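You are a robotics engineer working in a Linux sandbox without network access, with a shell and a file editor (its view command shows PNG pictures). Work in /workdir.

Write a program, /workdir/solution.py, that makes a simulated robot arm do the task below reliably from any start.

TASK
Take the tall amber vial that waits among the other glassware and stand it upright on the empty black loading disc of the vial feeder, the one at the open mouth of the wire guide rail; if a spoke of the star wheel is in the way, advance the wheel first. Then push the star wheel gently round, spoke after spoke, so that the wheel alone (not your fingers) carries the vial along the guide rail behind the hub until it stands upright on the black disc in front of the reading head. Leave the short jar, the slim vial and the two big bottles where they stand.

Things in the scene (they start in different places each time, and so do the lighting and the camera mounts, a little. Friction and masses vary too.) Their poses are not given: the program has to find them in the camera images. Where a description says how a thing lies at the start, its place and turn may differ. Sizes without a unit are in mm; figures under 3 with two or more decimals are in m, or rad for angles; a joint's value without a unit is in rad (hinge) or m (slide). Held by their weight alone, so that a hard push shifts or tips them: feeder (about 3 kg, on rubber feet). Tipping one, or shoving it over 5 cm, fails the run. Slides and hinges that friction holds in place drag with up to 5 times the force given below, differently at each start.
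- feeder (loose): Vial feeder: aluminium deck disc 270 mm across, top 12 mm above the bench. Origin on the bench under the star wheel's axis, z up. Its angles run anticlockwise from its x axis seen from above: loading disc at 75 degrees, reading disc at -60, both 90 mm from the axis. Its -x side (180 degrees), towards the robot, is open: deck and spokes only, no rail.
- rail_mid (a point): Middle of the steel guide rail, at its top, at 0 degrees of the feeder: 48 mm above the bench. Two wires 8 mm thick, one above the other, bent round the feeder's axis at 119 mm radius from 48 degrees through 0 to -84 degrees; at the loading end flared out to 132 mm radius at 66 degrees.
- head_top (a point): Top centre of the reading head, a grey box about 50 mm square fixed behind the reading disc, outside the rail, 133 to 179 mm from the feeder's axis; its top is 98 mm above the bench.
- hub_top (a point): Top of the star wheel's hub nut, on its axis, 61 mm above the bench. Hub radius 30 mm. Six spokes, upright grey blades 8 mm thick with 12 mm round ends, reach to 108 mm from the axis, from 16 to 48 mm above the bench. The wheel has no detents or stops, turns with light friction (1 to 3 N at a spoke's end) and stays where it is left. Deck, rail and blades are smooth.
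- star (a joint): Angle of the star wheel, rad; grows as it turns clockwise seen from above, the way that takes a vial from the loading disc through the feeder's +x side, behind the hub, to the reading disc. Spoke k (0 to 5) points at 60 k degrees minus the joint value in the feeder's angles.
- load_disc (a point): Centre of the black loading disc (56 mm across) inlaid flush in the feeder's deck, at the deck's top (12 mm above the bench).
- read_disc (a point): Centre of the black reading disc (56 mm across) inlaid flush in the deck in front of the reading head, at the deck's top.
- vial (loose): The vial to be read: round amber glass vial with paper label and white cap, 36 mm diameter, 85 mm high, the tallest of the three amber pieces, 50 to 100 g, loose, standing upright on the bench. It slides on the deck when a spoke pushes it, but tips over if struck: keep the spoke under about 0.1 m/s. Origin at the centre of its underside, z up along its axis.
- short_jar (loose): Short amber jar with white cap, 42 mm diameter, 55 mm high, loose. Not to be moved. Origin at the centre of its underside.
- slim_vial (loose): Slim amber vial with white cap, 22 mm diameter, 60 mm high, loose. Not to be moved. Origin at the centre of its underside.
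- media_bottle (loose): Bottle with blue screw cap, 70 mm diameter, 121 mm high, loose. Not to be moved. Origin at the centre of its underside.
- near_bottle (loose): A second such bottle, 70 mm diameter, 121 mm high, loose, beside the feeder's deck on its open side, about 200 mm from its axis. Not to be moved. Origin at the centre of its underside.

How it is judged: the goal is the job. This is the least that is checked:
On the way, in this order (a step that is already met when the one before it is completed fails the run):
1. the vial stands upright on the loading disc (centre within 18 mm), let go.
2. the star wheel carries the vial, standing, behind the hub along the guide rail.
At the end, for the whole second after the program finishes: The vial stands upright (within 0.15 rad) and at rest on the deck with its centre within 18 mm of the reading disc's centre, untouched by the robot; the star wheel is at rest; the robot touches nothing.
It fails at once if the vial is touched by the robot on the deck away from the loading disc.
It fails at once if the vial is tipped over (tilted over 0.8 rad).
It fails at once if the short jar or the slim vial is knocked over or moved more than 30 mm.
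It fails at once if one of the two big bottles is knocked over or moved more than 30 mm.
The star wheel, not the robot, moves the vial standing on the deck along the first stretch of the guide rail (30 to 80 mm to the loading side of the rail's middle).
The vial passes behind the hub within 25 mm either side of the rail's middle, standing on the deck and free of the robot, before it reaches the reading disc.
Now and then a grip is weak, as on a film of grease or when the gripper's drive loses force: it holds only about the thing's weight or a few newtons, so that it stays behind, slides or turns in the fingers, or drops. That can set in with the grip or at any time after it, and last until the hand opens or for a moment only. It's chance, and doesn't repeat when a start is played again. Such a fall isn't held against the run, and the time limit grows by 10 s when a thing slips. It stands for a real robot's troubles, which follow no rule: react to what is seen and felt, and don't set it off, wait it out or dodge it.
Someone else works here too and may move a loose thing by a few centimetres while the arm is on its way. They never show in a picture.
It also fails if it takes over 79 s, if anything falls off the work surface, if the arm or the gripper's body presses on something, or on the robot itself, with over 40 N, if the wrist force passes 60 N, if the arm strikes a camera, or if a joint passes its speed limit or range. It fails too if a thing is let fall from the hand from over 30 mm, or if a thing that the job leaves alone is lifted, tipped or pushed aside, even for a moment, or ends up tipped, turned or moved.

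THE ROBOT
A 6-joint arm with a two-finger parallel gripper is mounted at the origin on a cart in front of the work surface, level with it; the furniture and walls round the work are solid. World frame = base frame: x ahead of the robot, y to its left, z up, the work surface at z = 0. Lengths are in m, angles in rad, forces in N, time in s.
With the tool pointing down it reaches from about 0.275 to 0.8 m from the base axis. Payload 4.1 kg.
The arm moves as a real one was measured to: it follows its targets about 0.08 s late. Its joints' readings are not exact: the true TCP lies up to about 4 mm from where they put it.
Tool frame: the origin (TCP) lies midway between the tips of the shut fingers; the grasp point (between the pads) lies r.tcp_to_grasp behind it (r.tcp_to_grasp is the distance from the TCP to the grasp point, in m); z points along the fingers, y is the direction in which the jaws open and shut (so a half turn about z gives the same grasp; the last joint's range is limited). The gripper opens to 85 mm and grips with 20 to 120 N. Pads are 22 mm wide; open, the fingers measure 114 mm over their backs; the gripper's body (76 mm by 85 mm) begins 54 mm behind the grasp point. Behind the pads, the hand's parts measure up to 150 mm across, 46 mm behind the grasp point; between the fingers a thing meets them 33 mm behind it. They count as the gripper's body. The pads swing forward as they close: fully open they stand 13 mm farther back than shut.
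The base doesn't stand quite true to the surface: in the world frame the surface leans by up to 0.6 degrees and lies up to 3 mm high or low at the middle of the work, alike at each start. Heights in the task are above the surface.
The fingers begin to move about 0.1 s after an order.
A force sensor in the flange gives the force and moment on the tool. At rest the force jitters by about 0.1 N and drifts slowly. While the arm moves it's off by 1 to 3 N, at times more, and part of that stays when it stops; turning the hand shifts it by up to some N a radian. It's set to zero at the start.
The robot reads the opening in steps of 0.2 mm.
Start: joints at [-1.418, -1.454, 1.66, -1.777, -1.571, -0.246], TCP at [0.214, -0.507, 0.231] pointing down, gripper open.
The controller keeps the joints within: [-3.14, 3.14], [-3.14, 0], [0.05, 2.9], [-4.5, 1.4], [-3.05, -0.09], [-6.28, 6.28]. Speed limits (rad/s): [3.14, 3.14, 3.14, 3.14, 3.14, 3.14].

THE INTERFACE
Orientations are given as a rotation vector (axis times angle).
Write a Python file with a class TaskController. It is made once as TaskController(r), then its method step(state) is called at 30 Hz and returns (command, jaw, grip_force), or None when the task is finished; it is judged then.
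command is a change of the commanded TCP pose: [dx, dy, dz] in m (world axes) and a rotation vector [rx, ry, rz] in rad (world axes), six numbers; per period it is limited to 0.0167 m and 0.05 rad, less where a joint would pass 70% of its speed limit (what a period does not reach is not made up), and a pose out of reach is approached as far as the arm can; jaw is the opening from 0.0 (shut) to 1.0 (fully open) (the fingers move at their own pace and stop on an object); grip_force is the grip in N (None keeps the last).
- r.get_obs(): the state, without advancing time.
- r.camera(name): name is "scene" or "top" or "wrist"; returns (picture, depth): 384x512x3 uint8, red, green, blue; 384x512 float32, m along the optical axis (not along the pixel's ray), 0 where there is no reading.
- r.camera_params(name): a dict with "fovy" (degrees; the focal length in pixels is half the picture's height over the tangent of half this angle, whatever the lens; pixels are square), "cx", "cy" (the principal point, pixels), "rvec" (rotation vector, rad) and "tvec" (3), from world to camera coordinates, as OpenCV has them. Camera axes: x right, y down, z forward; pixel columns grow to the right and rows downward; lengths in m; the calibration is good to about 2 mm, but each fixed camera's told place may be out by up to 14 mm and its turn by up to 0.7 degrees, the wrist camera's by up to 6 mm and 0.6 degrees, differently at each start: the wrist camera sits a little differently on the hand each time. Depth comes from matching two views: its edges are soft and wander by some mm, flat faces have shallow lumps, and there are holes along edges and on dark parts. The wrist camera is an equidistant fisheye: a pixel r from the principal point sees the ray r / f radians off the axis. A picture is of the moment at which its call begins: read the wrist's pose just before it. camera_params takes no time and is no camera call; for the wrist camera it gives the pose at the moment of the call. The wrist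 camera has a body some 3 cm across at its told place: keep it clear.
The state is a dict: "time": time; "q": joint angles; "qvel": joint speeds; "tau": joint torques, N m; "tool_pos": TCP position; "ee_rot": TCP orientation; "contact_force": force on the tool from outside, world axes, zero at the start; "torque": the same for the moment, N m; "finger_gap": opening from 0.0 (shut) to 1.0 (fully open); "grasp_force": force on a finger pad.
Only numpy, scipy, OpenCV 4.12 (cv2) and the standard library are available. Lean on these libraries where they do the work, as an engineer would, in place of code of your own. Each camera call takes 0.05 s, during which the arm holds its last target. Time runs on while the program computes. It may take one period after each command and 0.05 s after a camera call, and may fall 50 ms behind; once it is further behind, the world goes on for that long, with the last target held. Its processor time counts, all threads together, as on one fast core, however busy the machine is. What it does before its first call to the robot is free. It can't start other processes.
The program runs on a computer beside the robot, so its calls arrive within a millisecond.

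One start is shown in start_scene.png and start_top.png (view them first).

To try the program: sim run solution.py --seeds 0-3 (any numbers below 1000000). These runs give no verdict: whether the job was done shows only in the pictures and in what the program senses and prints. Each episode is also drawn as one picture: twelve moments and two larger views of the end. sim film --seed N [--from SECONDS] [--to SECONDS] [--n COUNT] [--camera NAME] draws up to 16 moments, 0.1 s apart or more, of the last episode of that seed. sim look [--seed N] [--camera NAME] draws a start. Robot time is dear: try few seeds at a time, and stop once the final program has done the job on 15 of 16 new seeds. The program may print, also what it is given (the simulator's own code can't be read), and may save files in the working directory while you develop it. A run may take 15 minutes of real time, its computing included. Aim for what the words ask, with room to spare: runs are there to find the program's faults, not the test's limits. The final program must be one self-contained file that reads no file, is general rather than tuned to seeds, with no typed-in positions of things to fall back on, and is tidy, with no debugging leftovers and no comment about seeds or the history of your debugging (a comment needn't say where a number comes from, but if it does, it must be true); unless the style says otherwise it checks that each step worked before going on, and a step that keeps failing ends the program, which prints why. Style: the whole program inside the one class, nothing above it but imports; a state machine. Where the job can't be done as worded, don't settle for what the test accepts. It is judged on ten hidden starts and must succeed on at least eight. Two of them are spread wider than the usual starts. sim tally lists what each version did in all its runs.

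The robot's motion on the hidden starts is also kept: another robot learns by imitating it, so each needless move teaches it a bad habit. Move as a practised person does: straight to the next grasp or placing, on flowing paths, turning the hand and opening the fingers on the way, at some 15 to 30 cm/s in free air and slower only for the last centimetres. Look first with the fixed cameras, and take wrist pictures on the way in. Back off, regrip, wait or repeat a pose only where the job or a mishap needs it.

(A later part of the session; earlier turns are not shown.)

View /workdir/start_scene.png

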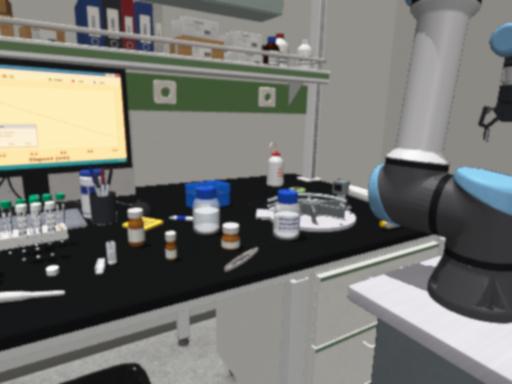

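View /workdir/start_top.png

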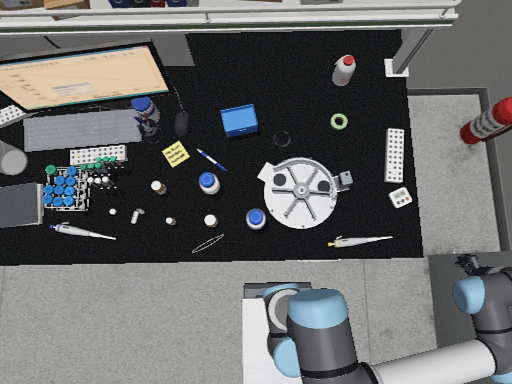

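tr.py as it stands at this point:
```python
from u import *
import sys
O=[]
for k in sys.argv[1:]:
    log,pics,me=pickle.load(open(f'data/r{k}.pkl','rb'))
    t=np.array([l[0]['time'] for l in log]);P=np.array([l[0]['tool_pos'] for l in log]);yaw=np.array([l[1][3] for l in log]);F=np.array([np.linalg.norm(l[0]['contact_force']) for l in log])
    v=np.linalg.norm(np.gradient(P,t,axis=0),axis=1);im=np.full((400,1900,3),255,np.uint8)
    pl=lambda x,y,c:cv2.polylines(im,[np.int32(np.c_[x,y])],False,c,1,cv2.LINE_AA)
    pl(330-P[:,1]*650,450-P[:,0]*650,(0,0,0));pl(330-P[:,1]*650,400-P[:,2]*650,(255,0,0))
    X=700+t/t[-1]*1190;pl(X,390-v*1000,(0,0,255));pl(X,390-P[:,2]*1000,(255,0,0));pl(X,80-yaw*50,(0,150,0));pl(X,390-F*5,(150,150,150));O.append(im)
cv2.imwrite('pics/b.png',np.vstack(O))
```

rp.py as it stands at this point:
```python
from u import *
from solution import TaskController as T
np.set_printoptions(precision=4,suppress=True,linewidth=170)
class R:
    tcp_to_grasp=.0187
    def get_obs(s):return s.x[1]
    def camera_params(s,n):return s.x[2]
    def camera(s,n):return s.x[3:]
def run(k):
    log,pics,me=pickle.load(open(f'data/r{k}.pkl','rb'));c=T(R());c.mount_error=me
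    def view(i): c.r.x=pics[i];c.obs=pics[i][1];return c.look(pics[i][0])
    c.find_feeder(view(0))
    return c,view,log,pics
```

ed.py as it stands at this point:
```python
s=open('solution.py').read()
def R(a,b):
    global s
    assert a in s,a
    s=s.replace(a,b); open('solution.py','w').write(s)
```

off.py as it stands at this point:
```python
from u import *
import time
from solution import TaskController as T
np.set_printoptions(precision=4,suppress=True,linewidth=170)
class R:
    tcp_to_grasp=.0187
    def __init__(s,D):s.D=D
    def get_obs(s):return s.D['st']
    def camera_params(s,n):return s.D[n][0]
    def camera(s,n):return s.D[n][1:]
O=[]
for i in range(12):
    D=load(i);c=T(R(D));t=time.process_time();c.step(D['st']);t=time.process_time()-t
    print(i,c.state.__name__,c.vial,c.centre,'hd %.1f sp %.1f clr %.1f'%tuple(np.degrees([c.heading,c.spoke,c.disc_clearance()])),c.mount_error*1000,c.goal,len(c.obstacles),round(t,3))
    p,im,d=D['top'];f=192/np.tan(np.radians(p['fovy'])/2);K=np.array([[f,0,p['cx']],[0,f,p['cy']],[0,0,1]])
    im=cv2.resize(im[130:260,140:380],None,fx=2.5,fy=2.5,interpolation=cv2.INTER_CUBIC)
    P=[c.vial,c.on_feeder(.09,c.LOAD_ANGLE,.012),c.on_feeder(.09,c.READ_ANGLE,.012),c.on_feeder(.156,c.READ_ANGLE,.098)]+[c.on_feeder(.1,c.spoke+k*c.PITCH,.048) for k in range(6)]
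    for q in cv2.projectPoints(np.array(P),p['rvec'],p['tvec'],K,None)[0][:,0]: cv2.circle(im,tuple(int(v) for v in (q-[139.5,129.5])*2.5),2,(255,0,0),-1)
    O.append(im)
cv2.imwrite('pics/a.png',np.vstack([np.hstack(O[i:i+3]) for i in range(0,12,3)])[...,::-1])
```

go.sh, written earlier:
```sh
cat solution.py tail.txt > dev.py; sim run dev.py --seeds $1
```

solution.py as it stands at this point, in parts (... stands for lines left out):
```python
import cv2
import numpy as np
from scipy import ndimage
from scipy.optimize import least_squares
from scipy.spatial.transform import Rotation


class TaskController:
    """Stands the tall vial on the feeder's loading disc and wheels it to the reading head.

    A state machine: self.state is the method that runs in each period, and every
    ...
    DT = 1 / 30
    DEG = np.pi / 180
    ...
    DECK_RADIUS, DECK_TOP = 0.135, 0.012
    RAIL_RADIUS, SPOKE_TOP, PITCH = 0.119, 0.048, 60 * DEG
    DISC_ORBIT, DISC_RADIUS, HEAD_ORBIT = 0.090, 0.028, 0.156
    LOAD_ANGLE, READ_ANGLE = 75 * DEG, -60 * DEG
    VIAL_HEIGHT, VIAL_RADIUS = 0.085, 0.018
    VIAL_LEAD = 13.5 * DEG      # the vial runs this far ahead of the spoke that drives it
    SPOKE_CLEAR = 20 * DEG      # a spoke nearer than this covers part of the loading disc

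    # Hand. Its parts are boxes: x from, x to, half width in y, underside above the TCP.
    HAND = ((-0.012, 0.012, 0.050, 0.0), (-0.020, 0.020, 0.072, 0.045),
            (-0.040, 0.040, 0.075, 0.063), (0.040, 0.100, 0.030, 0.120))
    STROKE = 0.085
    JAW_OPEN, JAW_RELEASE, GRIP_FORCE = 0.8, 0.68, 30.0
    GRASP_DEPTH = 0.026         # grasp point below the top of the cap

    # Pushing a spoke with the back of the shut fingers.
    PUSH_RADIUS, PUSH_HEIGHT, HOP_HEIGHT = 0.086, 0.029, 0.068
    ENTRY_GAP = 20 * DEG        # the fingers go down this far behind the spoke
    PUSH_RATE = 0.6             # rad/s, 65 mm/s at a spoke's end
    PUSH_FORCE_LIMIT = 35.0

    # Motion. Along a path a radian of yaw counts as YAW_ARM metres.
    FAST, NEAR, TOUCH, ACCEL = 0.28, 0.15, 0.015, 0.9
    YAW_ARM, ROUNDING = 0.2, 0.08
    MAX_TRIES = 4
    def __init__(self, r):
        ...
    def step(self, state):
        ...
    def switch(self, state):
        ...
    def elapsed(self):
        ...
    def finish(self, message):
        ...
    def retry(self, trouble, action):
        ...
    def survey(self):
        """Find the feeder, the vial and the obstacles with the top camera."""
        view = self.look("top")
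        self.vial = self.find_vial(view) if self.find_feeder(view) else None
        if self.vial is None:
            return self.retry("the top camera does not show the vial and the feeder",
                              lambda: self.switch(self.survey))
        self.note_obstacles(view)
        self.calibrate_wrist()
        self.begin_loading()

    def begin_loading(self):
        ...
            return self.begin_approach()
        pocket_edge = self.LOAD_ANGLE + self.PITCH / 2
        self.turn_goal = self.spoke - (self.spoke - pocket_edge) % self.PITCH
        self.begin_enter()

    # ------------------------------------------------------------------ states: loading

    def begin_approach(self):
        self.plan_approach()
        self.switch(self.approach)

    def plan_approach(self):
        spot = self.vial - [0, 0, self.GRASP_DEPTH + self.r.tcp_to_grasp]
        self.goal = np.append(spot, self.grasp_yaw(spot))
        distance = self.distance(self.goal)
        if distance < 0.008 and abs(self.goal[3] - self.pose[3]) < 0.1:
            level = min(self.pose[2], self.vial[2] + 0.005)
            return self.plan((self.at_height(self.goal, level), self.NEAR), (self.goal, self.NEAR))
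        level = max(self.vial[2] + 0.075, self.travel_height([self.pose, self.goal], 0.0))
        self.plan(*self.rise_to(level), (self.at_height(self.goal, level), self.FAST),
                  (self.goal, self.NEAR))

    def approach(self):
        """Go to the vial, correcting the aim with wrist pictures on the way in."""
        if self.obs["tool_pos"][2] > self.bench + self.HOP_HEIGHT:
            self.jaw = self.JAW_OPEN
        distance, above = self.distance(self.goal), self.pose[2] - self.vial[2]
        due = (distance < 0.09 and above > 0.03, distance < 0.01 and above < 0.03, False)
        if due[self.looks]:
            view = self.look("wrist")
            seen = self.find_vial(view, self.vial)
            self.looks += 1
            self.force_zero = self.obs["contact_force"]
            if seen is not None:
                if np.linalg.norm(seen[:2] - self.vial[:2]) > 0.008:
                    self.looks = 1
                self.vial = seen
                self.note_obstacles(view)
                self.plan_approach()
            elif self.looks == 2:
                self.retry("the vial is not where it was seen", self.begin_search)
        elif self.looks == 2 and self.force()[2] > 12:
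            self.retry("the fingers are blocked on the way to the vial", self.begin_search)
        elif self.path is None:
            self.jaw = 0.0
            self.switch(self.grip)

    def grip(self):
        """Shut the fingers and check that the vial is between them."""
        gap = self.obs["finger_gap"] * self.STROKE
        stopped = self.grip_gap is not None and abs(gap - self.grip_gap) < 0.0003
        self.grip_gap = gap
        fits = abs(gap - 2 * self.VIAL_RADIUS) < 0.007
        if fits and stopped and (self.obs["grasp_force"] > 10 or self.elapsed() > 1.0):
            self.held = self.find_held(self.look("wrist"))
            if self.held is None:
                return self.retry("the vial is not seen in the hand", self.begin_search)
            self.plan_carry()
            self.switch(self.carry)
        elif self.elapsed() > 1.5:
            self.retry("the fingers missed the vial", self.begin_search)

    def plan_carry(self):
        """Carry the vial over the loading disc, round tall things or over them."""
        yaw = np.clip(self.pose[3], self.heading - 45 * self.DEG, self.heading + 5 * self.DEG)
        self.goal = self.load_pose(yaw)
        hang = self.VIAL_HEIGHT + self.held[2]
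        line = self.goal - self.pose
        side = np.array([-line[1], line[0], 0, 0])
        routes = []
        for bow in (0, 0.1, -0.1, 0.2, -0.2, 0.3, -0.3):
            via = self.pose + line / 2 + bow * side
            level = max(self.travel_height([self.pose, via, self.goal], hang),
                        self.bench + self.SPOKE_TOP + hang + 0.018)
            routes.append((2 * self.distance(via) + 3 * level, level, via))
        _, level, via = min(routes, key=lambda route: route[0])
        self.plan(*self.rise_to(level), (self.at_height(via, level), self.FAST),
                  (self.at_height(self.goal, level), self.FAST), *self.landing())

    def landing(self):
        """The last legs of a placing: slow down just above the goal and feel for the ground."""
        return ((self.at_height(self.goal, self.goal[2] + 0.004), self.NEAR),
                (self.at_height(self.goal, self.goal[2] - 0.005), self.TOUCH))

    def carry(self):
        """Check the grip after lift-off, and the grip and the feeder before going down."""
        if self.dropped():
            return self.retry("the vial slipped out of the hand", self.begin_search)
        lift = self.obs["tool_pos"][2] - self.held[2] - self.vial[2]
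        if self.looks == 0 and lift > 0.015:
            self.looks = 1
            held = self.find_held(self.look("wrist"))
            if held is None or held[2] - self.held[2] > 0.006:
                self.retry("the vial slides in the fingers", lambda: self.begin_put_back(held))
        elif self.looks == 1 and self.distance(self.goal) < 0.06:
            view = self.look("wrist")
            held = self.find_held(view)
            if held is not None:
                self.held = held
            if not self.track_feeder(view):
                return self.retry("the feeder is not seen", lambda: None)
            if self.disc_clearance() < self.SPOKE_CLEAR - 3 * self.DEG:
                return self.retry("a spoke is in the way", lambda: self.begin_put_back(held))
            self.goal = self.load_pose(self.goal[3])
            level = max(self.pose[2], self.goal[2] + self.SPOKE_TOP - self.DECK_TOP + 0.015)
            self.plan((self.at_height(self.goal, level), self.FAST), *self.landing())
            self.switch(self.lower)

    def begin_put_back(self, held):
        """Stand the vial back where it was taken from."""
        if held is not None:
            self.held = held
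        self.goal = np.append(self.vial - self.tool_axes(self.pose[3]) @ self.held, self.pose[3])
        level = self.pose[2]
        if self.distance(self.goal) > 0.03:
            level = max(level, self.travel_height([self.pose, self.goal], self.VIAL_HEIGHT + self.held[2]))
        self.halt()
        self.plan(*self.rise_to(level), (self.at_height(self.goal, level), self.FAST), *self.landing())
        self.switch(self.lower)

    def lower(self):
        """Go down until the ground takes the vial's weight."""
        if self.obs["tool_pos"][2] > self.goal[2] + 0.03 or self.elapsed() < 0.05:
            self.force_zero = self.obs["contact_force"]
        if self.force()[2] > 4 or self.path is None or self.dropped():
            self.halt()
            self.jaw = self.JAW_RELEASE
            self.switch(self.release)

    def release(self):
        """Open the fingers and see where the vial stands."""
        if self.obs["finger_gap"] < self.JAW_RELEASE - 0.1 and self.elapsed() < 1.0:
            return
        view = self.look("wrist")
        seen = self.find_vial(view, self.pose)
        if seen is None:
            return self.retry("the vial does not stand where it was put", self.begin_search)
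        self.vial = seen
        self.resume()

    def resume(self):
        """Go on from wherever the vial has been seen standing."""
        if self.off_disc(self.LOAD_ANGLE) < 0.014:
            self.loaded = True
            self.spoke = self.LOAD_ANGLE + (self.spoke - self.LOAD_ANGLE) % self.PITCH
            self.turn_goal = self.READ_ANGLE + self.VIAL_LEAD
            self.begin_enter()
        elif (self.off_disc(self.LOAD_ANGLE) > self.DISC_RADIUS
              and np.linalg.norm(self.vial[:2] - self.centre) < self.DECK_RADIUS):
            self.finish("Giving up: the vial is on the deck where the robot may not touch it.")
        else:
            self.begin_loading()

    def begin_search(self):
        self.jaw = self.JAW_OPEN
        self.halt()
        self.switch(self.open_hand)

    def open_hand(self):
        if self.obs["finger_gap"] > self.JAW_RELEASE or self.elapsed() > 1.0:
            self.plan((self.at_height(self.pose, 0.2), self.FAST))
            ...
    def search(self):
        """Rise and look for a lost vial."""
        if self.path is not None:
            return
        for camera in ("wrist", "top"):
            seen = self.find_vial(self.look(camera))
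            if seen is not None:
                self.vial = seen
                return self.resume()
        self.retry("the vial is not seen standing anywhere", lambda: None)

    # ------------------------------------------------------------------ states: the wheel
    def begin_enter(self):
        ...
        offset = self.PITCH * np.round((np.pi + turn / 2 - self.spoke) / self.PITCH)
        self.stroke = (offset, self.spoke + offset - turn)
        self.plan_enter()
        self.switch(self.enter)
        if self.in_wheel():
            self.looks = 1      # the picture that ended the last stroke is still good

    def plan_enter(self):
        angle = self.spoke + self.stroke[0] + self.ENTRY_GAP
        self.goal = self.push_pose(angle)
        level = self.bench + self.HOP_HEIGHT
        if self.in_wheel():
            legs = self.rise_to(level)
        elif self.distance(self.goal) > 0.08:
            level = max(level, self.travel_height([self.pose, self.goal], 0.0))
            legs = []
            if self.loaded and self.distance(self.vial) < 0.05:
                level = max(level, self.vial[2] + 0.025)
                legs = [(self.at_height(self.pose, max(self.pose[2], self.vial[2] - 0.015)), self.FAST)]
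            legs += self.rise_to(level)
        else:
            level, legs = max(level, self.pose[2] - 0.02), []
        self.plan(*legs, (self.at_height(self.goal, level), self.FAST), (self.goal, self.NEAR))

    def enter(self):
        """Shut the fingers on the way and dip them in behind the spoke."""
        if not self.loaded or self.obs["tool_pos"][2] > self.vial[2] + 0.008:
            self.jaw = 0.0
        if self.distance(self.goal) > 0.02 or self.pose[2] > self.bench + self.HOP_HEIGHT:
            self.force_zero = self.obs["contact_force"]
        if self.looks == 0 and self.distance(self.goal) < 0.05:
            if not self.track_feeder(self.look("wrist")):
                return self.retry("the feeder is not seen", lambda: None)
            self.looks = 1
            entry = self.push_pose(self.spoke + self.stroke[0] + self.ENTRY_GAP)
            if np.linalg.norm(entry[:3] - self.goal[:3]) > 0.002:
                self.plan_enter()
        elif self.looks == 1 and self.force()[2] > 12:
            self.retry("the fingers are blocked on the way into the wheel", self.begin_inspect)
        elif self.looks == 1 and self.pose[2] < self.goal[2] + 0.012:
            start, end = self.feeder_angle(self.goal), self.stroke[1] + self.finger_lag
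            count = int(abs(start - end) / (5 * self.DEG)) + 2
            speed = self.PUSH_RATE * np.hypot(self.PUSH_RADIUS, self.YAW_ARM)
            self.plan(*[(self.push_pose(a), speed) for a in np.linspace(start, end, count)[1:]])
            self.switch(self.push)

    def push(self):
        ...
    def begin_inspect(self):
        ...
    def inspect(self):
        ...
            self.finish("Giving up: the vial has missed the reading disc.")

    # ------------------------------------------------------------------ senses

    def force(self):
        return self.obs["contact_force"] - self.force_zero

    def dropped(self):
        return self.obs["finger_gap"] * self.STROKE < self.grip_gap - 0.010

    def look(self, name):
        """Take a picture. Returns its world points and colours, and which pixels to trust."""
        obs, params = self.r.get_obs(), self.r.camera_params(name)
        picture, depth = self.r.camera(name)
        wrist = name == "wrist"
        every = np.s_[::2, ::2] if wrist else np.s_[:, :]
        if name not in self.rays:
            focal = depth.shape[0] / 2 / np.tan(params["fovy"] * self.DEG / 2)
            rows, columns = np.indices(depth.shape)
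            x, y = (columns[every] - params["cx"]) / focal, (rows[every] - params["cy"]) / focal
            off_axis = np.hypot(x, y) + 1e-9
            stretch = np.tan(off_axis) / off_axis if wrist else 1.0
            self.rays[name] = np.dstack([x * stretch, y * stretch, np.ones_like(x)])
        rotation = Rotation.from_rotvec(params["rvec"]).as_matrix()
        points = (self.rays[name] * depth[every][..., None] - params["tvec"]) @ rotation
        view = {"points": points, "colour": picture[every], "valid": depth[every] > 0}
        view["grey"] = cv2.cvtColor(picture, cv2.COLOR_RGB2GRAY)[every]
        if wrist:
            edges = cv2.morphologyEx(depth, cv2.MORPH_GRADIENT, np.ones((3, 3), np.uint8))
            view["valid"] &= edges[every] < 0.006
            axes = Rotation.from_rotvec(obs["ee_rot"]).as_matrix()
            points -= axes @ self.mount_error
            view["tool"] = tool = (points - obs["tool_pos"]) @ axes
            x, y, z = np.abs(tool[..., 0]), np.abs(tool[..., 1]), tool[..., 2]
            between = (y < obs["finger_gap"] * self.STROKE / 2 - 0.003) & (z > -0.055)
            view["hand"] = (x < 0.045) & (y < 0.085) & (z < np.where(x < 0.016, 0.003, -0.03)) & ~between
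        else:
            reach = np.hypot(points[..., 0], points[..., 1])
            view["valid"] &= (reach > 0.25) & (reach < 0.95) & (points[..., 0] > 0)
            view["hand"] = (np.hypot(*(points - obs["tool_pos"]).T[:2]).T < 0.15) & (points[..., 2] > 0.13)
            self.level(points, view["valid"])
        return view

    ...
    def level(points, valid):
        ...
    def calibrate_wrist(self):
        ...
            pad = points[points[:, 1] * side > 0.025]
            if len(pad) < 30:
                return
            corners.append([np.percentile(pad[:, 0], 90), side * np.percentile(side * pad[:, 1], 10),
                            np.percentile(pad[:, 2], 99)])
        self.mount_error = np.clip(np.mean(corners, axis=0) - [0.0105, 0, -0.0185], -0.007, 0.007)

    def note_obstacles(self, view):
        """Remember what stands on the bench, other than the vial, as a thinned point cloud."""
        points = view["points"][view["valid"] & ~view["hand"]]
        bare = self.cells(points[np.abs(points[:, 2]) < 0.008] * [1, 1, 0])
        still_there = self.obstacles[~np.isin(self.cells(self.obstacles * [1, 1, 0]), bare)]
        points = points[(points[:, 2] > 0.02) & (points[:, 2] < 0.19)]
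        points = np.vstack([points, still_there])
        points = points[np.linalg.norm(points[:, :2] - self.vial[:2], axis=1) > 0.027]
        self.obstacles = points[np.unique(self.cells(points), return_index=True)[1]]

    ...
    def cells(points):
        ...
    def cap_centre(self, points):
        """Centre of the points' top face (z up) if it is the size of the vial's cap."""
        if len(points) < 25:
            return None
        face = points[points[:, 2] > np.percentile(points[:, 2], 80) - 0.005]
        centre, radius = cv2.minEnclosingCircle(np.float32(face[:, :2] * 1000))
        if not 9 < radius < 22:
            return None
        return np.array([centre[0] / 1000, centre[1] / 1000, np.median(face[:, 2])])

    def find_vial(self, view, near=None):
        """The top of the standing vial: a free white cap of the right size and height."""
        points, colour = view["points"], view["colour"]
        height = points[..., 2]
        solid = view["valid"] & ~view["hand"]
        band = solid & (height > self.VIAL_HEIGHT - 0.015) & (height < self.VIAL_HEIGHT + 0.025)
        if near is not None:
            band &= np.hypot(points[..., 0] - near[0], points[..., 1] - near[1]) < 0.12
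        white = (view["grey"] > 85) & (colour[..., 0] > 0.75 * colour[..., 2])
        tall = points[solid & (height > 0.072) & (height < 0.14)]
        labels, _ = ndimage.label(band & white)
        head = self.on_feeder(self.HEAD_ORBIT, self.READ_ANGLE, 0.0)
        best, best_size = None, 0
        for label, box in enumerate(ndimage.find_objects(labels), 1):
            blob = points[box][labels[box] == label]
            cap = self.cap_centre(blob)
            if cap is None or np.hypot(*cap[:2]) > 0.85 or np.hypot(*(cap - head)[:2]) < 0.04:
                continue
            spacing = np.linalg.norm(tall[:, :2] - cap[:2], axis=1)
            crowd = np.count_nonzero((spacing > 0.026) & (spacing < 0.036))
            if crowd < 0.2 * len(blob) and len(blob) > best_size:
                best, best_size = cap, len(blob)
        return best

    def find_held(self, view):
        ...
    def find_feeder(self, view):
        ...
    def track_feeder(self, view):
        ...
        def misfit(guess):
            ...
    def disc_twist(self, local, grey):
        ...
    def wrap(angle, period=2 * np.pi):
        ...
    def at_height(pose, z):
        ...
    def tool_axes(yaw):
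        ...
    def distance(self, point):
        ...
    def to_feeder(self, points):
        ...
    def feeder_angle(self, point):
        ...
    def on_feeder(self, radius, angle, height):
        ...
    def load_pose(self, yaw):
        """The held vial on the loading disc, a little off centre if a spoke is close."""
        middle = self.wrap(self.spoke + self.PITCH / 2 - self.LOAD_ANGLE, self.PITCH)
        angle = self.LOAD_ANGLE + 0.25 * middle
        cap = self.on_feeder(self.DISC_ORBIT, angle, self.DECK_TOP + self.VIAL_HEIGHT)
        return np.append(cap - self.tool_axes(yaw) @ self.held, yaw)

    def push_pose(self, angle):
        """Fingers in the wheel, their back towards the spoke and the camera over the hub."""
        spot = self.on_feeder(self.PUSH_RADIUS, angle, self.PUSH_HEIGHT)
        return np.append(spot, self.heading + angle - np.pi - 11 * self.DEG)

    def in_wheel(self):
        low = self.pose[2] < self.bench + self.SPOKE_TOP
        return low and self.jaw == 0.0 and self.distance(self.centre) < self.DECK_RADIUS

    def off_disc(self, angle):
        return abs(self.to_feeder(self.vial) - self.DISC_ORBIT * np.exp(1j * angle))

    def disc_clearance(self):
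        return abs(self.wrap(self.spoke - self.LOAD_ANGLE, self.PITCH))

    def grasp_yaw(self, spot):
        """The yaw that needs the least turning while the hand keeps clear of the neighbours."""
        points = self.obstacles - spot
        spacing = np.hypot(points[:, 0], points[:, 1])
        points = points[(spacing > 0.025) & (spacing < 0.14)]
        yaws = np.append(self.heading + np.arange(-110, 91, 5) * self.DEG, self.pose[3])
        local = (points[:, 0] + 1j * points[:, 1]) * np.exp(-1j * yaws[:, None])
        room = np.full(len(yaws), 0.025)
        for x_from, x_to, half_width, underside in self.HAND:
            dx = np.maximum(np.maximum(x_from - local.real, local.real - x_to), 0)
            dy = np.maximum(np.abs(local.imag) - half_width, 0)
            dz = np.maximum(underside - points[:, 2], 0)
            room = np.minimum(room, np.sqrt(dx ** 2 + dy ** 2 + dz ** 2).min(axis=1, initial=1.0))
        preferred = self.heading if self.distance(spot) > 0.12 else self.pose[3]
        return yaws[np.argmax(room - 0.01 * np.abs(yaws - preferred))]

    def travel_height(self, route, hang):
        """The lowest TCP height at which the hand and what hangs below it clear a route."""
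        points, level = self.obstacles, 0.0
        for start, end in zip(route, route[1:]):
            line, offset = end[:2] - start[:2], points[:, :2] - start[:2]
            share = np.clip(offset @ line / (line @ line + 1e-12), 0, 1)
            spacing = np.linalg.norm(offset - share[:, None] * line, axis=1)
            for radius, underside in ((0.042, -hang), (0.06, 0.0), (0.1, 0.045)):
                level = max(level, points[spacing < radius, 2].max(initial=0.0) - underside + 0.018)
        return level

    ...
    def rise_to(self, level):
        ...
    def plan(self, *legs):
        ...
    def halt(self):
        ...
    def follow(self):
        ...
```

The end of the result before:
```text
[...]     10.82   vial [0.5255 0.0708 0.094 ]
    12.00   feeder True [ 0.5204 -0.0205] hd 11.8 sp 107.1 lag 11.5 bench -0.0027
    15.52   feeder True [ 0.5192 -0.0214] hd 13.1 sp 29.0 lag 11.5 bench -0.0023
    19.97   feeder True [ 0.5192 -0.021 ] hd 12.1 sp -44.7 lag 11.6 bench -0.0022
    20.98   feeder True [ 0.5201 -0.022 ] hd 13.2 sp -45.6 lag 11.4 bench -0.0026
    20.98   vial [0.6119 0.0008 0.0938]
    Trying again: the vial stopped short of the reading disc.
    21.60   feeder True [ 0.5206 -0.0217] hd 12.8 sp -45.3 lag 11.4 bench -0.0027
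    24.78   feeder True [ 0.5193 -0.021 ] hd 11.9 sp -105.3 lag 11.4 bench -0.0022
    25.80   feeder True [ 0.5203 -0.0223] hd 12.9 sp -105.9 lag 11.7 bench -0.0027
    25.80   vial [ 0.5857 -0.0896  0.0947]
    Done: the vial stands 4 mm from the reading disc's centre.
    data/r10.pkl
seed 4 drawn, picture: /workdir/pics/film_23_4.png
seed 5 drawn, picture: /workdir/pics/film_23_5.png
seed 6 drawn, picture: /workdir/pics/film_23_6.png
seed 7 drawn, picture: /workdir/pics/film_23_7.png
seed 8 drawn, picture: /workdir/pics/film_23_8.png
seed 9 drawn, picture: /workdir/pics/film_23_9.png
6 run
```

```bash
cd /workdir; python3 tr.py 5 9 6; python3 - <<'E'
from rp import *
c,view,log,pics=run(5);o=[]
for i in (0,2,3):
    v=view(i);c.vial=c.find_vial(v);c.note_obstacles(v)
    im=np.zeros((600,600,3),np.uint8)
    for p in c.obstacles[np.argsort(c.obstacles[:,2])]:
        d=(p-c.vial)*1800;cv2.circle(im,(int(300-d[1]),int(300-d[0])),3,cv2.applyColorMap(np.uint8([[min(p[2]/.13,1)*255]]),cv2.COLORMAP_TURBO)[0,0].tolist(),-1)
    cv2.circle(im,(300,300),32,(255,255,255));o.append(im)
cv2.imwrite('pics/a.png',np.hstack(o))
E
```

View /workdir/pics/b.png

View /workdir/pics/a.png

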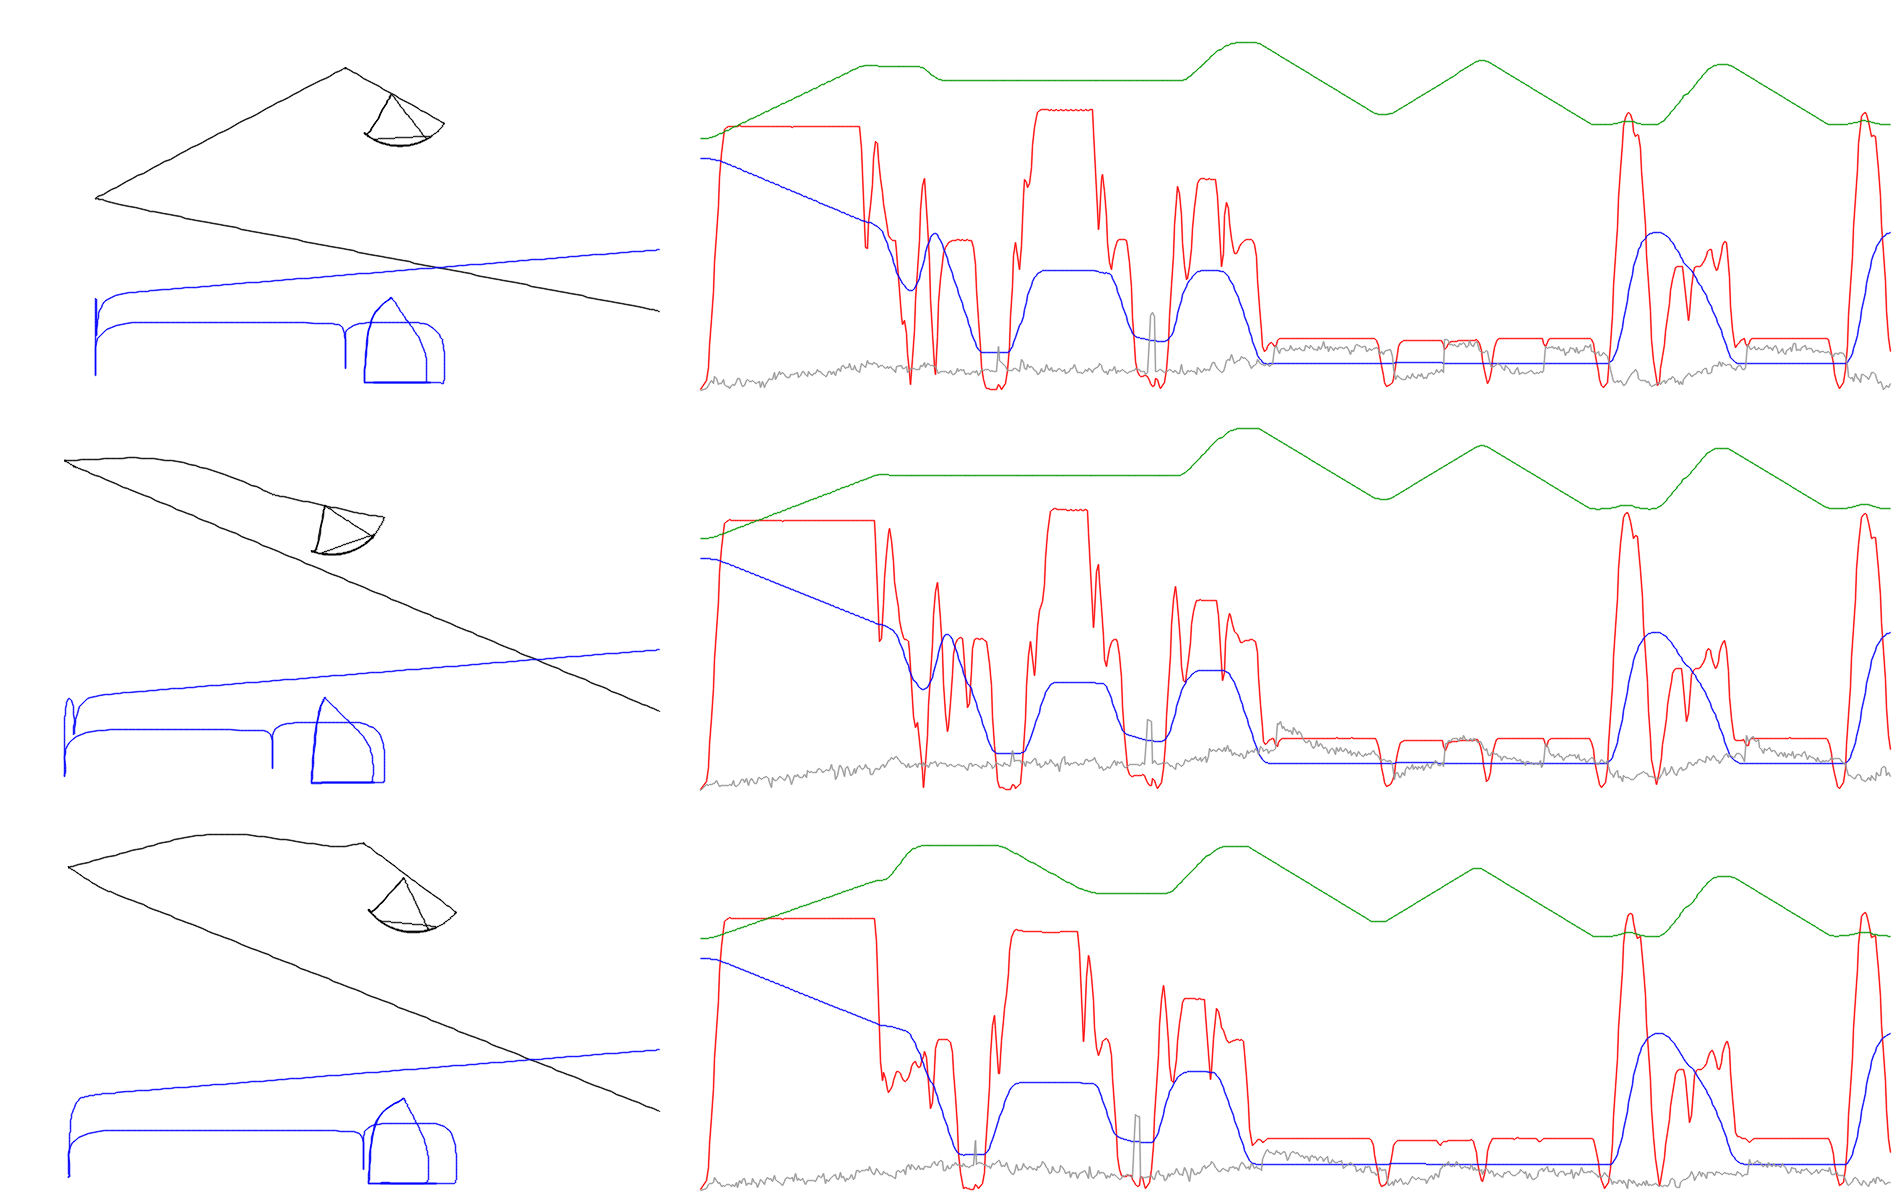

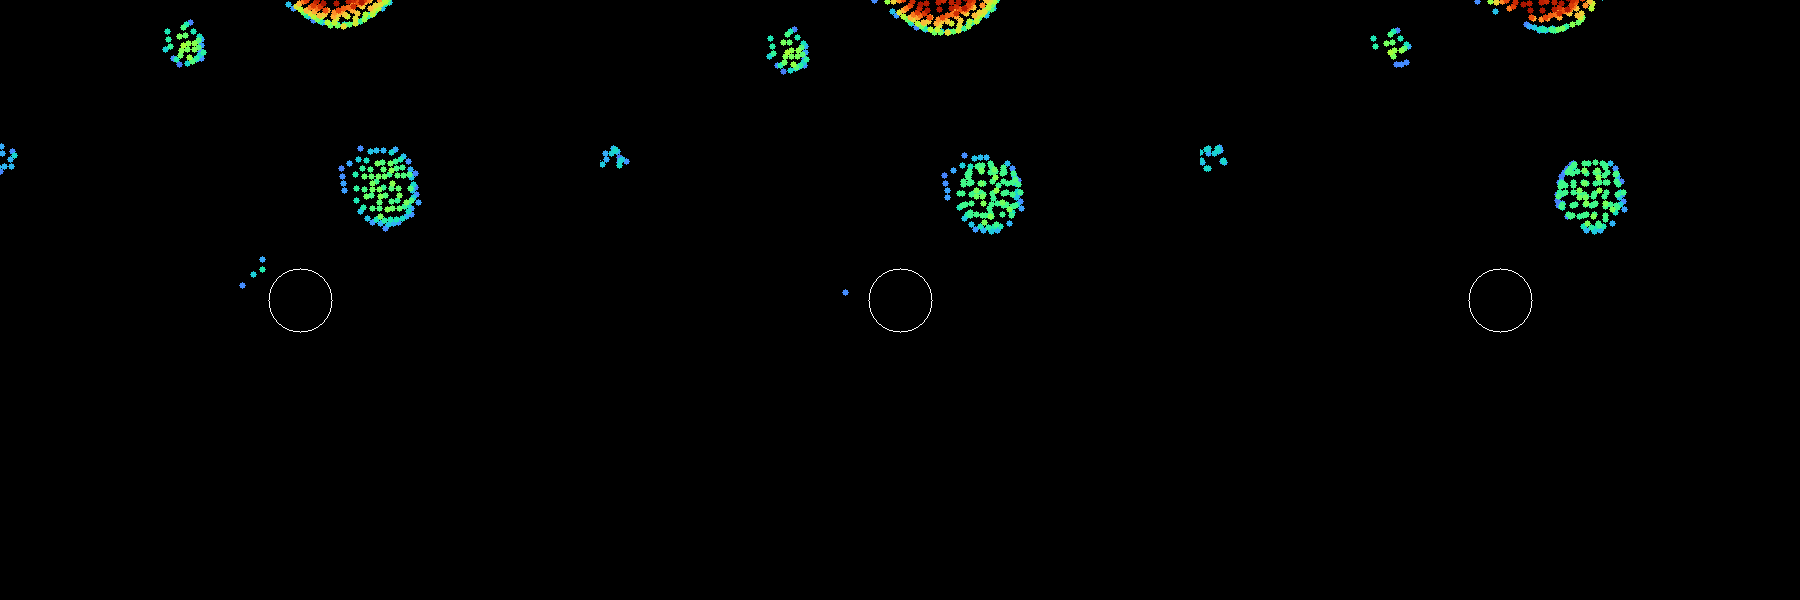

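```bash
cd /workdir; cat >> ed.py <<'E'
def B(start,end,new):
    i=s.index(start); j=s.index(end,i); R(s[i:j],new)
E
python3 - <<'E'
from ed import R,B
B("    def begin_approach(self):","    def grip(self):",'''    def begin_approach(self):
        self.plan_approach(self.pose[3] if self.distance(self.vial) < 0.1 else None)
        self.switch(self.approach)

    def plan_approach(self, yaw):
        spot = self.vial - [0, 0, self.GRASP_DEPTH + self.r.tcp_to_grasp]
        self.goal = np.append(spot, self.grasp_yaw(spot, yaw))
        if self.distance(spot) < 0.008 and abs(self.goal[3] - self.pose[3]) < 0.1:
            level = min(self.pose[2], self.vial[2])
        else:
            hover = self.vial[2] + np.clip(1.5 * self.distance(spot) - 0.02, 0.012, 0.075)
            level = max(hover, self.travel_height([self.pose, self.goal]))
        self.plan(*self.rise_to(level), (self.at_height(self.goal, level), self.FAST),
                  (self.goal, self.NEAR))

    def approach(self):
        """Go to the vial, correcting the aim with wrist pictures on the way in."""
        if self.obs["tool_pos"][2] > self.bench + self.HOP_HEIGHT:
            self.jaw = self.JAW_OPEN
        distance, above = self.distance(self.goal), self.pose[2] - self.vial[2]
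        last_look = self.looks < 2 and distance < 0.008 and above < 0.025
        if last_look or (self.looks == 0 and distance < 0.09 and above > 0.03):
            view = self.look("wrist")
            seen = self.find_vial(view, self.vial)
            self.looks = 2 if last_look else 1
            self.force_zero = self.obs["contact_force"]
            if seen is not None:
                if self.distance(seen) > 0.012:
                    self.looks = 1
                self.vial = seen
                self.note_obstacles(view, 0.025)
                self.plan_approach(self.goal[3])
            elif last_look:
                self.retry("the vial is not where it was seen", self.begin_search)
        elif self.looks == 2 and self.force()[2] > self.BLOCKED_FORCE:
            self.retry("the fingers are blocked on the way to the vial", self.begin_search)
        elif self.path is None:
            seen = self.find_vial(self.look("wrist"), self.vial)
            if seen is None or self.distance(seen) > 0.008:
                return self.retry("the vial is not between the fingers", self.begin_search)
            self.jaw = 0.0
            self.switch(self.grip)

''')
R("self.note_obstacles(view)","self.note_obstacles(view, 0.04)")
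R("def note_obstacles(self, view):","def note_obstacles(self, view, vial_margin):")
R("axis=1) > 0.027]","axis=1) > vial_margin]")
R('''            self.plan_carry()
            self.switch(self.carry)
''','''            self.begin_carry()
''')
R("def plan_carry","def begin_carry")
R('''                  (self.at_height(self.goal, level), self.FAST), *self.landing())

''','''                  (self.at_height(self.goal, level), self.FAST), *self.landing())
        self.switch(self.carry)

''')
R("self.goal[2] + 0.004), self.NEAR","self.goal[2] + 0.0025), self.NEAR")
B("    def carry(self):","    def release(self):",'''    def carry(self):
        """Watch the grip all the way, and look at the feeder before going down."""
        lift = self.obs["tool_pos"][2] - self.held[2] - self.vial[2]
        if self.gap_lost() > self.GAP_DROPPED:
            self.retry("the vial slipped out of the hand", self.begin_search)
        elif self.gap_lost() > self.GAP_SLID:
            self.retry("the vial slides in the fingers", self.begin_set_down)
        elif self.looks == 0 and lift > 0.015:
            self.looks = 1
            held = self.find_held(self.look("wrist"))
            if held is None or np.linalg.norm(held - self.held) > 0.004:
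                self.retry("the vial slides in the fingers", self.begin_set_down)
        elif self.looks == 1 and self.distance(self.goal) < 0.06:
            view = self.look("wrist")
            held = self.find_held(view)
            if held is None or abs(held[0] - self.held[0]) > 0.004:
                self.retry("the vial has turned in the fingers", self.begin_put_back)
            elif not self.disc_is_free(view):
                self.retry("the loading disc is not seen to be free", self.begin_put_back)
            else:
                self.held = held
                self.begin_lower(self.load_pose(self.goal[3]))

    def disc_is_free(self, view):
        return self.track_feeder(view) and self.disc_clearance() > self.SPOKE_CLEAR - 3 * self.DEG

    def begin_set_down(self):
        """Stand a sliding vial on the nearest safe place: the loading disc or free bench."""
        self.halt()
        view = self.look("wrist")
        held = self.find_held(view)
        if held is None:
            return self.begin_put_back()
        self.held = held
        spot = self.bench_pose()
        if self.distance(self.goal) < self.distance(spot) and self.disc_is_free(view):
            spot = self.load_pose(self.pose[3])
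        self.begin_lower(spot)

    def begin_put_back(self):
        self.halt()
        self.begin_lower(self.bench_pose())

    def begin_lower(self, goal):
        self.goal = goal
        level = min(self.pose[2], self.obs["tool_pos"][2])
        if self.distance(goal) > 0.01:
            hang = self.VIAL_HEIGHT + self.held[2]
            level = max(level - 0.3 * self.distance(goal), self.travel_height([self.pose, goal], hang))
        self.plan(*self.rise_to(level), (self.at_height(goal, level), self.FAST), *self.landing())
        self.force_zero = self.obs["contact_force"]
        self.switch(self.lower)

    def lower(self):
        """Go down until the ground takes the vial's weight."""
        above = self.obs["tool_pos"][2] - self.goal[2]
        if self.distance(self.goal) > 0.002:
            self.force_zero = self.obs["contact_force"]
        if self.gap_lost() > self.GAP_DROPPED:
            return self.retry("the vial slipped out of the hand", self.begin_search)
        if self.path is not None and self.force()[2] < (4 if above < 0.004 else self.BLOCKED_FORCE):
            return
        self.halt()
        if above > 0.004:
            held = self.find_held(self.look("wrist"))
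            if held is not None and above - (held[2] - self.held[2]) > 0.012:
                self.held = held
                return self.retry("something is under the vial", self.begin_put_back)
        self.jaw = self.JAW_RELEASE
        self.switch(self.release)

''')
B("    def dropped(self):","    def look(",'''    def gap_lost(self):
        return self.grip_gap - self.obs["finger_gap"] * self.STROKE

''')
R('''    GRASP_DEPTH = 0.026         # grasp point below the top of the cap
''','''    GRASP_DEPTH = 0.026         # grasp point below the top of the cap
    GAP_SLID = 0.0025           # the fingers close this much when only the cap is left in them
    GAP_DROPPED = 0.010
    BLOCKED_FORCE = 12.0
''')
R("0.8, 0.68, 30.0","0.8, 0.68, 25.0")
R('''        for camera in ("wrist", "top"):
            seen = self.find_vial(self.look(camera))
            if seen is not None:
                self.vial = seen
                return self.resume()
        self.retry("the vial is not seen standing anywhere", lambda: None)
''','''        for camera in ("wrist", "top"):
            seen = self.find_vial(self.look(camera))
            if seen is not None:
                self.vial = seen
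                return self.resume()
        aside = self.pose - [0, 0.12, 0, 0]
        self.retry("the vial is not seen standing anywhere", lambda: self.plan((aside, self.FAST)))
''')
B("    def plan_enter(self):","        if self.distance(self.goal) > 0.02 or",'''    def plan_enter(self):
        self.goal = self.push_pose(self.spoke + self.stroke[0] + self.ENTRY_GAP)
        level, legs = self.bench + self.HOP_HEIGHT, []
        if self.astride_vial():
            legs = [(self.at_height(self.pose, self.vial[2] + 0.028), self.FAST)]
            level = max(legs[0][0][2], self.travel_height([self.pose, self.goal]))
            legs = [(self.at_height(self.pose, max(self.pose[2], self.vial[2] - 0.025)), self.FAST)]
        elif self.distance(self.goal) < 0.08 and not self.in_wheel():
            level = max(level, self.pose[2] - 0.02)
        elif not self.in_wheel():
            level = max(self.vial[2] + 0.025, self.travel_height([self.pose, self.goal]))
        self.plan(*legs, *self.rise_to(level), (self.at_height(self.goal, level), self.FAST),
                  (self.goal, self.NEAR))

    def enter(self):
        """Shut the fingers on the way and dip them in behind the spoke."""
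        if not self.astride_vial():
            self.jaw = 0.0
'''.replace('''            legs = [(self.at_height(self.pose, self.vial[2] + 0.028), self.FAST)]
            level = max(legs[0][0][2], ''','''            level = max(self.vial[2] + 0.03, '''))
R("elif self.looks == 1 and self.force()[2] > 12:","elif self.looks == 1 and self.force()[2] > self.BLOCKED_FORCE:")
R("elif self.looks == 1 and self.pose[2] < self.goal[2] + 0.012:","elif self.looks == 1 and np.linalg.norm((self.pose - self.goal)[:3]) < 0.012:")
R('''            if not self.track_feeder(self.look("wrist")):
                return self.retry("the feeder is not seen", lambda: None)
''','''            if not self.track_feeder(self.look("wrist")):
                return self.retry("the feeder is not seen", self.begin_inspect)
''')
R('''    def push_pose(self''','''    def bench_pose(self):
        """The held vial on the nearest free bench on the way back to where it was taken from."""
        spots = np.linspace(self.pose[:2], self.vial[:2], 25)
        free = KDTree(self.obstacles[:, :2]).query(spots)[0] > 0.06
        free &= np.linalg.norm(spots - self.centre, axis=1) > self.DECK_RADIUS + 0.07
        free &= self.distance(self.vial) > 0.03
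        cap = np.append(spots[free.argmax() if free.any() else -1], self.vial[2])
        return np.append(cap - self.tool_axes(self.pose[3]) @ self.held, self.pose[3])

    def push_pose(self''')
R("from scipy.spatial.transform","from scipy.spatial import KDTree\nfrom scipy.spatial.transform")
R('''    def off_disc(self''','''    def astride_vial(self):
        low = self.obs["tool_pos"][2] < self.vial[2] + 0.008
        return low and self.jaw > 0.0 and self.distance(self.vial) < 0.06

    def off_disc(self''')
R('''    def grasp_yaw(self, spot):
        """The yaw that needs the least turning while the hand keeps clear of the neighbours."""''','''    def grasp_yaw(self, spot, planned):
        """A yaw that keeps the hand clear of the neighbours: the planned one while it will do."""
        preferred = self.heading if planned is None else planned''')
R("5) * self.DEG, self.pose[3])","5) * self.DEG, preferred)")
R("room = np.full(len(yaws), 0.025)","room = np.full(len(yaws), 0.022)")
R('''        preferred = self.heading if self.distance(spot) > 0.12 else self.pose[3]
''','''        if planned is not None and room[-1] > min(0.010, room.max() - 0.003):
            return planned
''')
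R("def travel_height(self, route, hang):","def travel_height(self, route, hang=0.0):")
R('''        if not 9 < radius < 22:
''','''        narrowest = np.sqrt(np.linalg.eigvalsh(np.cov(face[:, :2].T * 1000))[0].clip(0))
        if not 9 < radius < 22 or narrowest < 0.3 * radius:
''')
R("if it is the size of the vial's cap","if it is round and the size of the vial's cap")
R('''            spacing = np.linalg.norm(tall[:, :2] - cap[:2], axis=1)
            crowd = np.count_nonzero((spacing > 0.026) & (spacing < 0.036))
            if crowd < 0.2 * len(blob) and len(blob) > best_size:
''','''            ground = self.DECK_TOP if abs(self.to_feeder(cap)) < self.DECK_RADIUS + 0.035 else 0.0
            spacing = np.linalg.norm(tall[:, :2] - cap[:2], axis=1)
            crowd = np.count_nonzero((spacing > 0.022) & (spacing < 0.028))
            if (-0.011 < cap[2] - self.VIAL_HEIGHT < ground + 0.011
                    and crowd < 0.2 * len(blob) and len(blob) > best_size):
''')
R('''            view["hand"] = (np.hypot(*(points - obs["tool_pos"]).T[:2]).T < 0.15) & (points[..., 2] > 0.13)
''','''            from_hand = np.linalg.norm(points[..., :2] - obs["tool_pos"][:2], axis=2)
            view["hand"] = (from_hand < 0.15) & (points[..., 2] > 0.13)
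''')
E
python3 off.py | cut -c1-60; sh go.sh 6-9 | grep -v 'held\|feeder' | cut -c1-220
```

```text
0 enter [0.5031 0.3635 0.0826] [ 0.574  -0.0293] hd -22.4 sp
1 approach [0.5421 0.2297 0.0837] [ 0.5577 -0.0142] hd 20.4 
2 enter [0.4924 0.3998 0.0855] [ 0.5476 -0.0215] hd -19.5 sp
3 approach [0.4346 0.1748 0.0858] [ 0.5213 -0.1118] hd 3.4 s
4 approach [0.578  0.4063 0.0839] [ 0.5651 -0.121 ] hd -20.1
5 enter [0.5902 0.272  0.084 ] [ 0.561  -0.1244] hd -10.4 sp
6 approach [0.3833 0.3574 0.0864] [ 0.5548 -0.1068] hd -6.0 
7 enter [0.4691 0.2284 0.0857] [ 0.5446 -0.1587] hd -13.0 sp
8 approach [0.5884 0.389  0.084 ] [ 0.541  -0.0048] hd 11.7 
9 enter [0.5566 0.3973 0.0847] [ 0.5346 -0.0104] hd 11.1 sp 
10 enter [0.4507 0.3527 0.0847] [ 0.5315 -0.0391] hd -16.5 s
11 approach [0.5335 0.2413 0.0841] [ 0.5392 -0.0543] hd -22.
seed 6: ran (19.05 s)
  peaks (forces smoothed over 0.04 s; joint_speed as a share of its limit): {'wrist_N': 14.5, 'joint_speed': 0.47}
  printed:
    0.00   vial [0.3833 0.3574 0.0864]
    0.00 > approach gap 85.1 F [0. 0. 0.]
    3.17   vial [0.3871 0.3599 0.0817]
    3.88   vial [0.3874 0.361  0.0819]
    4.47   vial [0.3876 0.361  0.0822]
    4.47 > grip gap 67.9 F [-0.2 -1.2 -0.6]
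    4.92 > carry gap 34.5 F [-0.8 -1.3  3.1]
    6.78 > lower gap 34.3 F [0. 0. 0.]
    7.77 > release gap 34.3 F [-1.5  1.7  9.9]
    8.00   vial [ 0.5882 -0.0234  0.0945]
    8.00 > enter gap 52.5 F [-0.3  0.4 -0.7]
    9.93 > push gap 0.0 F [-0.9  0.4  0.7]
    12.60 > enter gap -0.0 F [ 1.4 -4.3 -0.4]
    14.02 > push gap 0.0 F [-0.2 -1.9  0.8]
    16.68 > inspect gap -0.0 F [-2.7 -2.3  2.4]
    17.70   vial [ 0.5941 -0.1939  0.0943]
    Done: the vial stands 5 mm from the reading disc's centre.
    data/r11.pkl
seed 7: ran (21.15 s)
  peaks (forces smoothed over 0.04 s; joint_speed as a share of its limit): {'wrist_N': 11.12, 'joint_speed': 0.46}
  printed:
    0.00   vial [0.4691 0.2284 0.0857]
    0.00 > enter gap 85.1 F [0. 0. 0.]
    2.55 > push gap 0.0 F [ 0.  -0.4  0.3]
    3.85 > approach gap -0.0 F [-2.7 -4.6 -0.1]
    5.47   vial [0.4663 0.2245 0.0817]
    6.15   vial [0.467  0.2256 0.0821]
    6.77   vial [0.4675 0.2262 0.0825]
    6.77 > grip gap 67.9 F [-0.5 -0.8 -0.7]
    7.22 > carry gap 34.5 F [-0.8 -0.7  4. ]
    8.68 > lower gap 34.5 F [0. 0. 0.]
    9.67 > release gap 34.5 F [-0.7  0.1  4.6]
    9.90   vial [ 0.5806 -0.0835  0.095 ]
    9.90 > enter gap 52.5 F [-0.  -0.  -0.8]
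    11.87 > push gap 0.0 F [-0.5  0.3  0.2]
    14.63 > enter gap -0.0 F [-1.8 -3.1  0.3]
    16.05 > push gap 0.0 F [-0.6 -0.4  1.2]
    18.78 > inspect gap -0.0 F [-1.2 -3.6 -0.9]
    19.80   vial [ 0.5681 -0.2534  0.0947]
    Done: the vial stands 5 mm from the reading disc's centre.
    data/r12.pkl
seed 8: ran (19.3 s)
  peaks (forces smoothed over 0.04 s; joint_speed as a share of its limit): {'wrist_N': 11.05, 'joint_speed': 0.46}; upsets: ['vial was moved 16 mm at 3.7 s']
  printed:
    0.00   vial [0.5884 0.389  0.084 ]
    0.00 > approach gap 85.1 F [0. 0. 0.]
    3.53   vial [0.5901 0.3937 0.0801]
    4.25   vial [0.5991 0.4088 0.081 ]
    4.50   vial [0.5992 0.4088 0.0812]
    5.15   vial [0.5992 0.409  0.0815]
    5.15 > grip gap 67.9 F [ 0.3  0.6 -0. ]
    5.60 > carry gap 34.5 F [0.4 1.5 1.9]
    7.07 > lower gap 34.5 F [0. 0. 0.]
    8.08 > release gap 34.5 F [ 0.6 -0.7  5. ]
    8.32   vial [0.5473 0.0889 0.0946]
    8.32 > enter gap 52.5 F [ 0.7  0.5 -0.2]
    10.22 > push gap 0.0 F [ 0.2  0.1 -0.8]
    12.88 > enter gap -0.0 F [-7.8 -9.6  1.1]
    14.30 > push gap 0.0 F [0.5 0.  1. ]
    16.93 > inspect gap -0.0 F [-9.5 -7.9  1.3]
    17.95   vial [ 0.605  -0.0712  0.0944]
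    Done: the vial stands 4 mm from the reading disc's centre.
    data/r13.pkl
seed 9: ran (21.68 s)
  peaks (forces smoothed over 0.04 s; joint_speed as a share of its limit): {'wrist_N': 12.55, 'joint_speed': 0.46}; upsets: ['vial was moved 22 mm at 6.0 s']
  printed:
    0.00   vial [0.5566 0.3973 0.0847]
    0.00 > enter gap 85.1 F [0. 0. 0.]
    2.98 > push gap 0.0 F [ 0.3  0.1 -0.2]
    4.08 > approach gap -0.0 F [-1.6 -6.  -0. ]
    6.00   vial [0.5265 0.3767 0.0806]
    6.75   vial [0.5262 0.3782 0.0809]
    7.33   vial [0.5254 0.3788 0.0812]
    7.33 > grip gap 67.9 F [-0.4 -0.8  0.4]
    7.78 > carry gap 34.5 F [-0.1 -0.2  3.1]
    9.22 > lower gap 34.5 F [0. 0. 0.]
    10.23 > release gap 34.5 F [-0.4  1.5  6.2]
    10.47   vial [0.5255 0.0702 0.094 ]
    10.47 > enter gap 52.5 F [-0.3  1.6 -0.8]
    12.40 > push gap 0.0 F [0.4 0.8 0. ]
    15.17 > enter gap -0.0 F [ 5.2 -7.9 -0.4]
    16.58 > push gap 0.0 F [ 1.  -0.3 -0.2]
    19.32 > inspect gap -0.0 F [-2.2 -7.3  1.4]
    20.33   vial [ 0.5857 -0.0893  0.0948]
    Done: the vial stands 4 mm from the reading disc's centre.
    data/r14.pkl
seed 6 drawn, picture: /workdir/pics/film_27_6.png
seed 7 drawn, picture: /workdir/pics/film_27_7.png
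seed 8 drawn, picture: /workdir/pics/film_27_8.png
seed 9 drawn, picture: /workdir/pics/film_27_9.png
4 run
```

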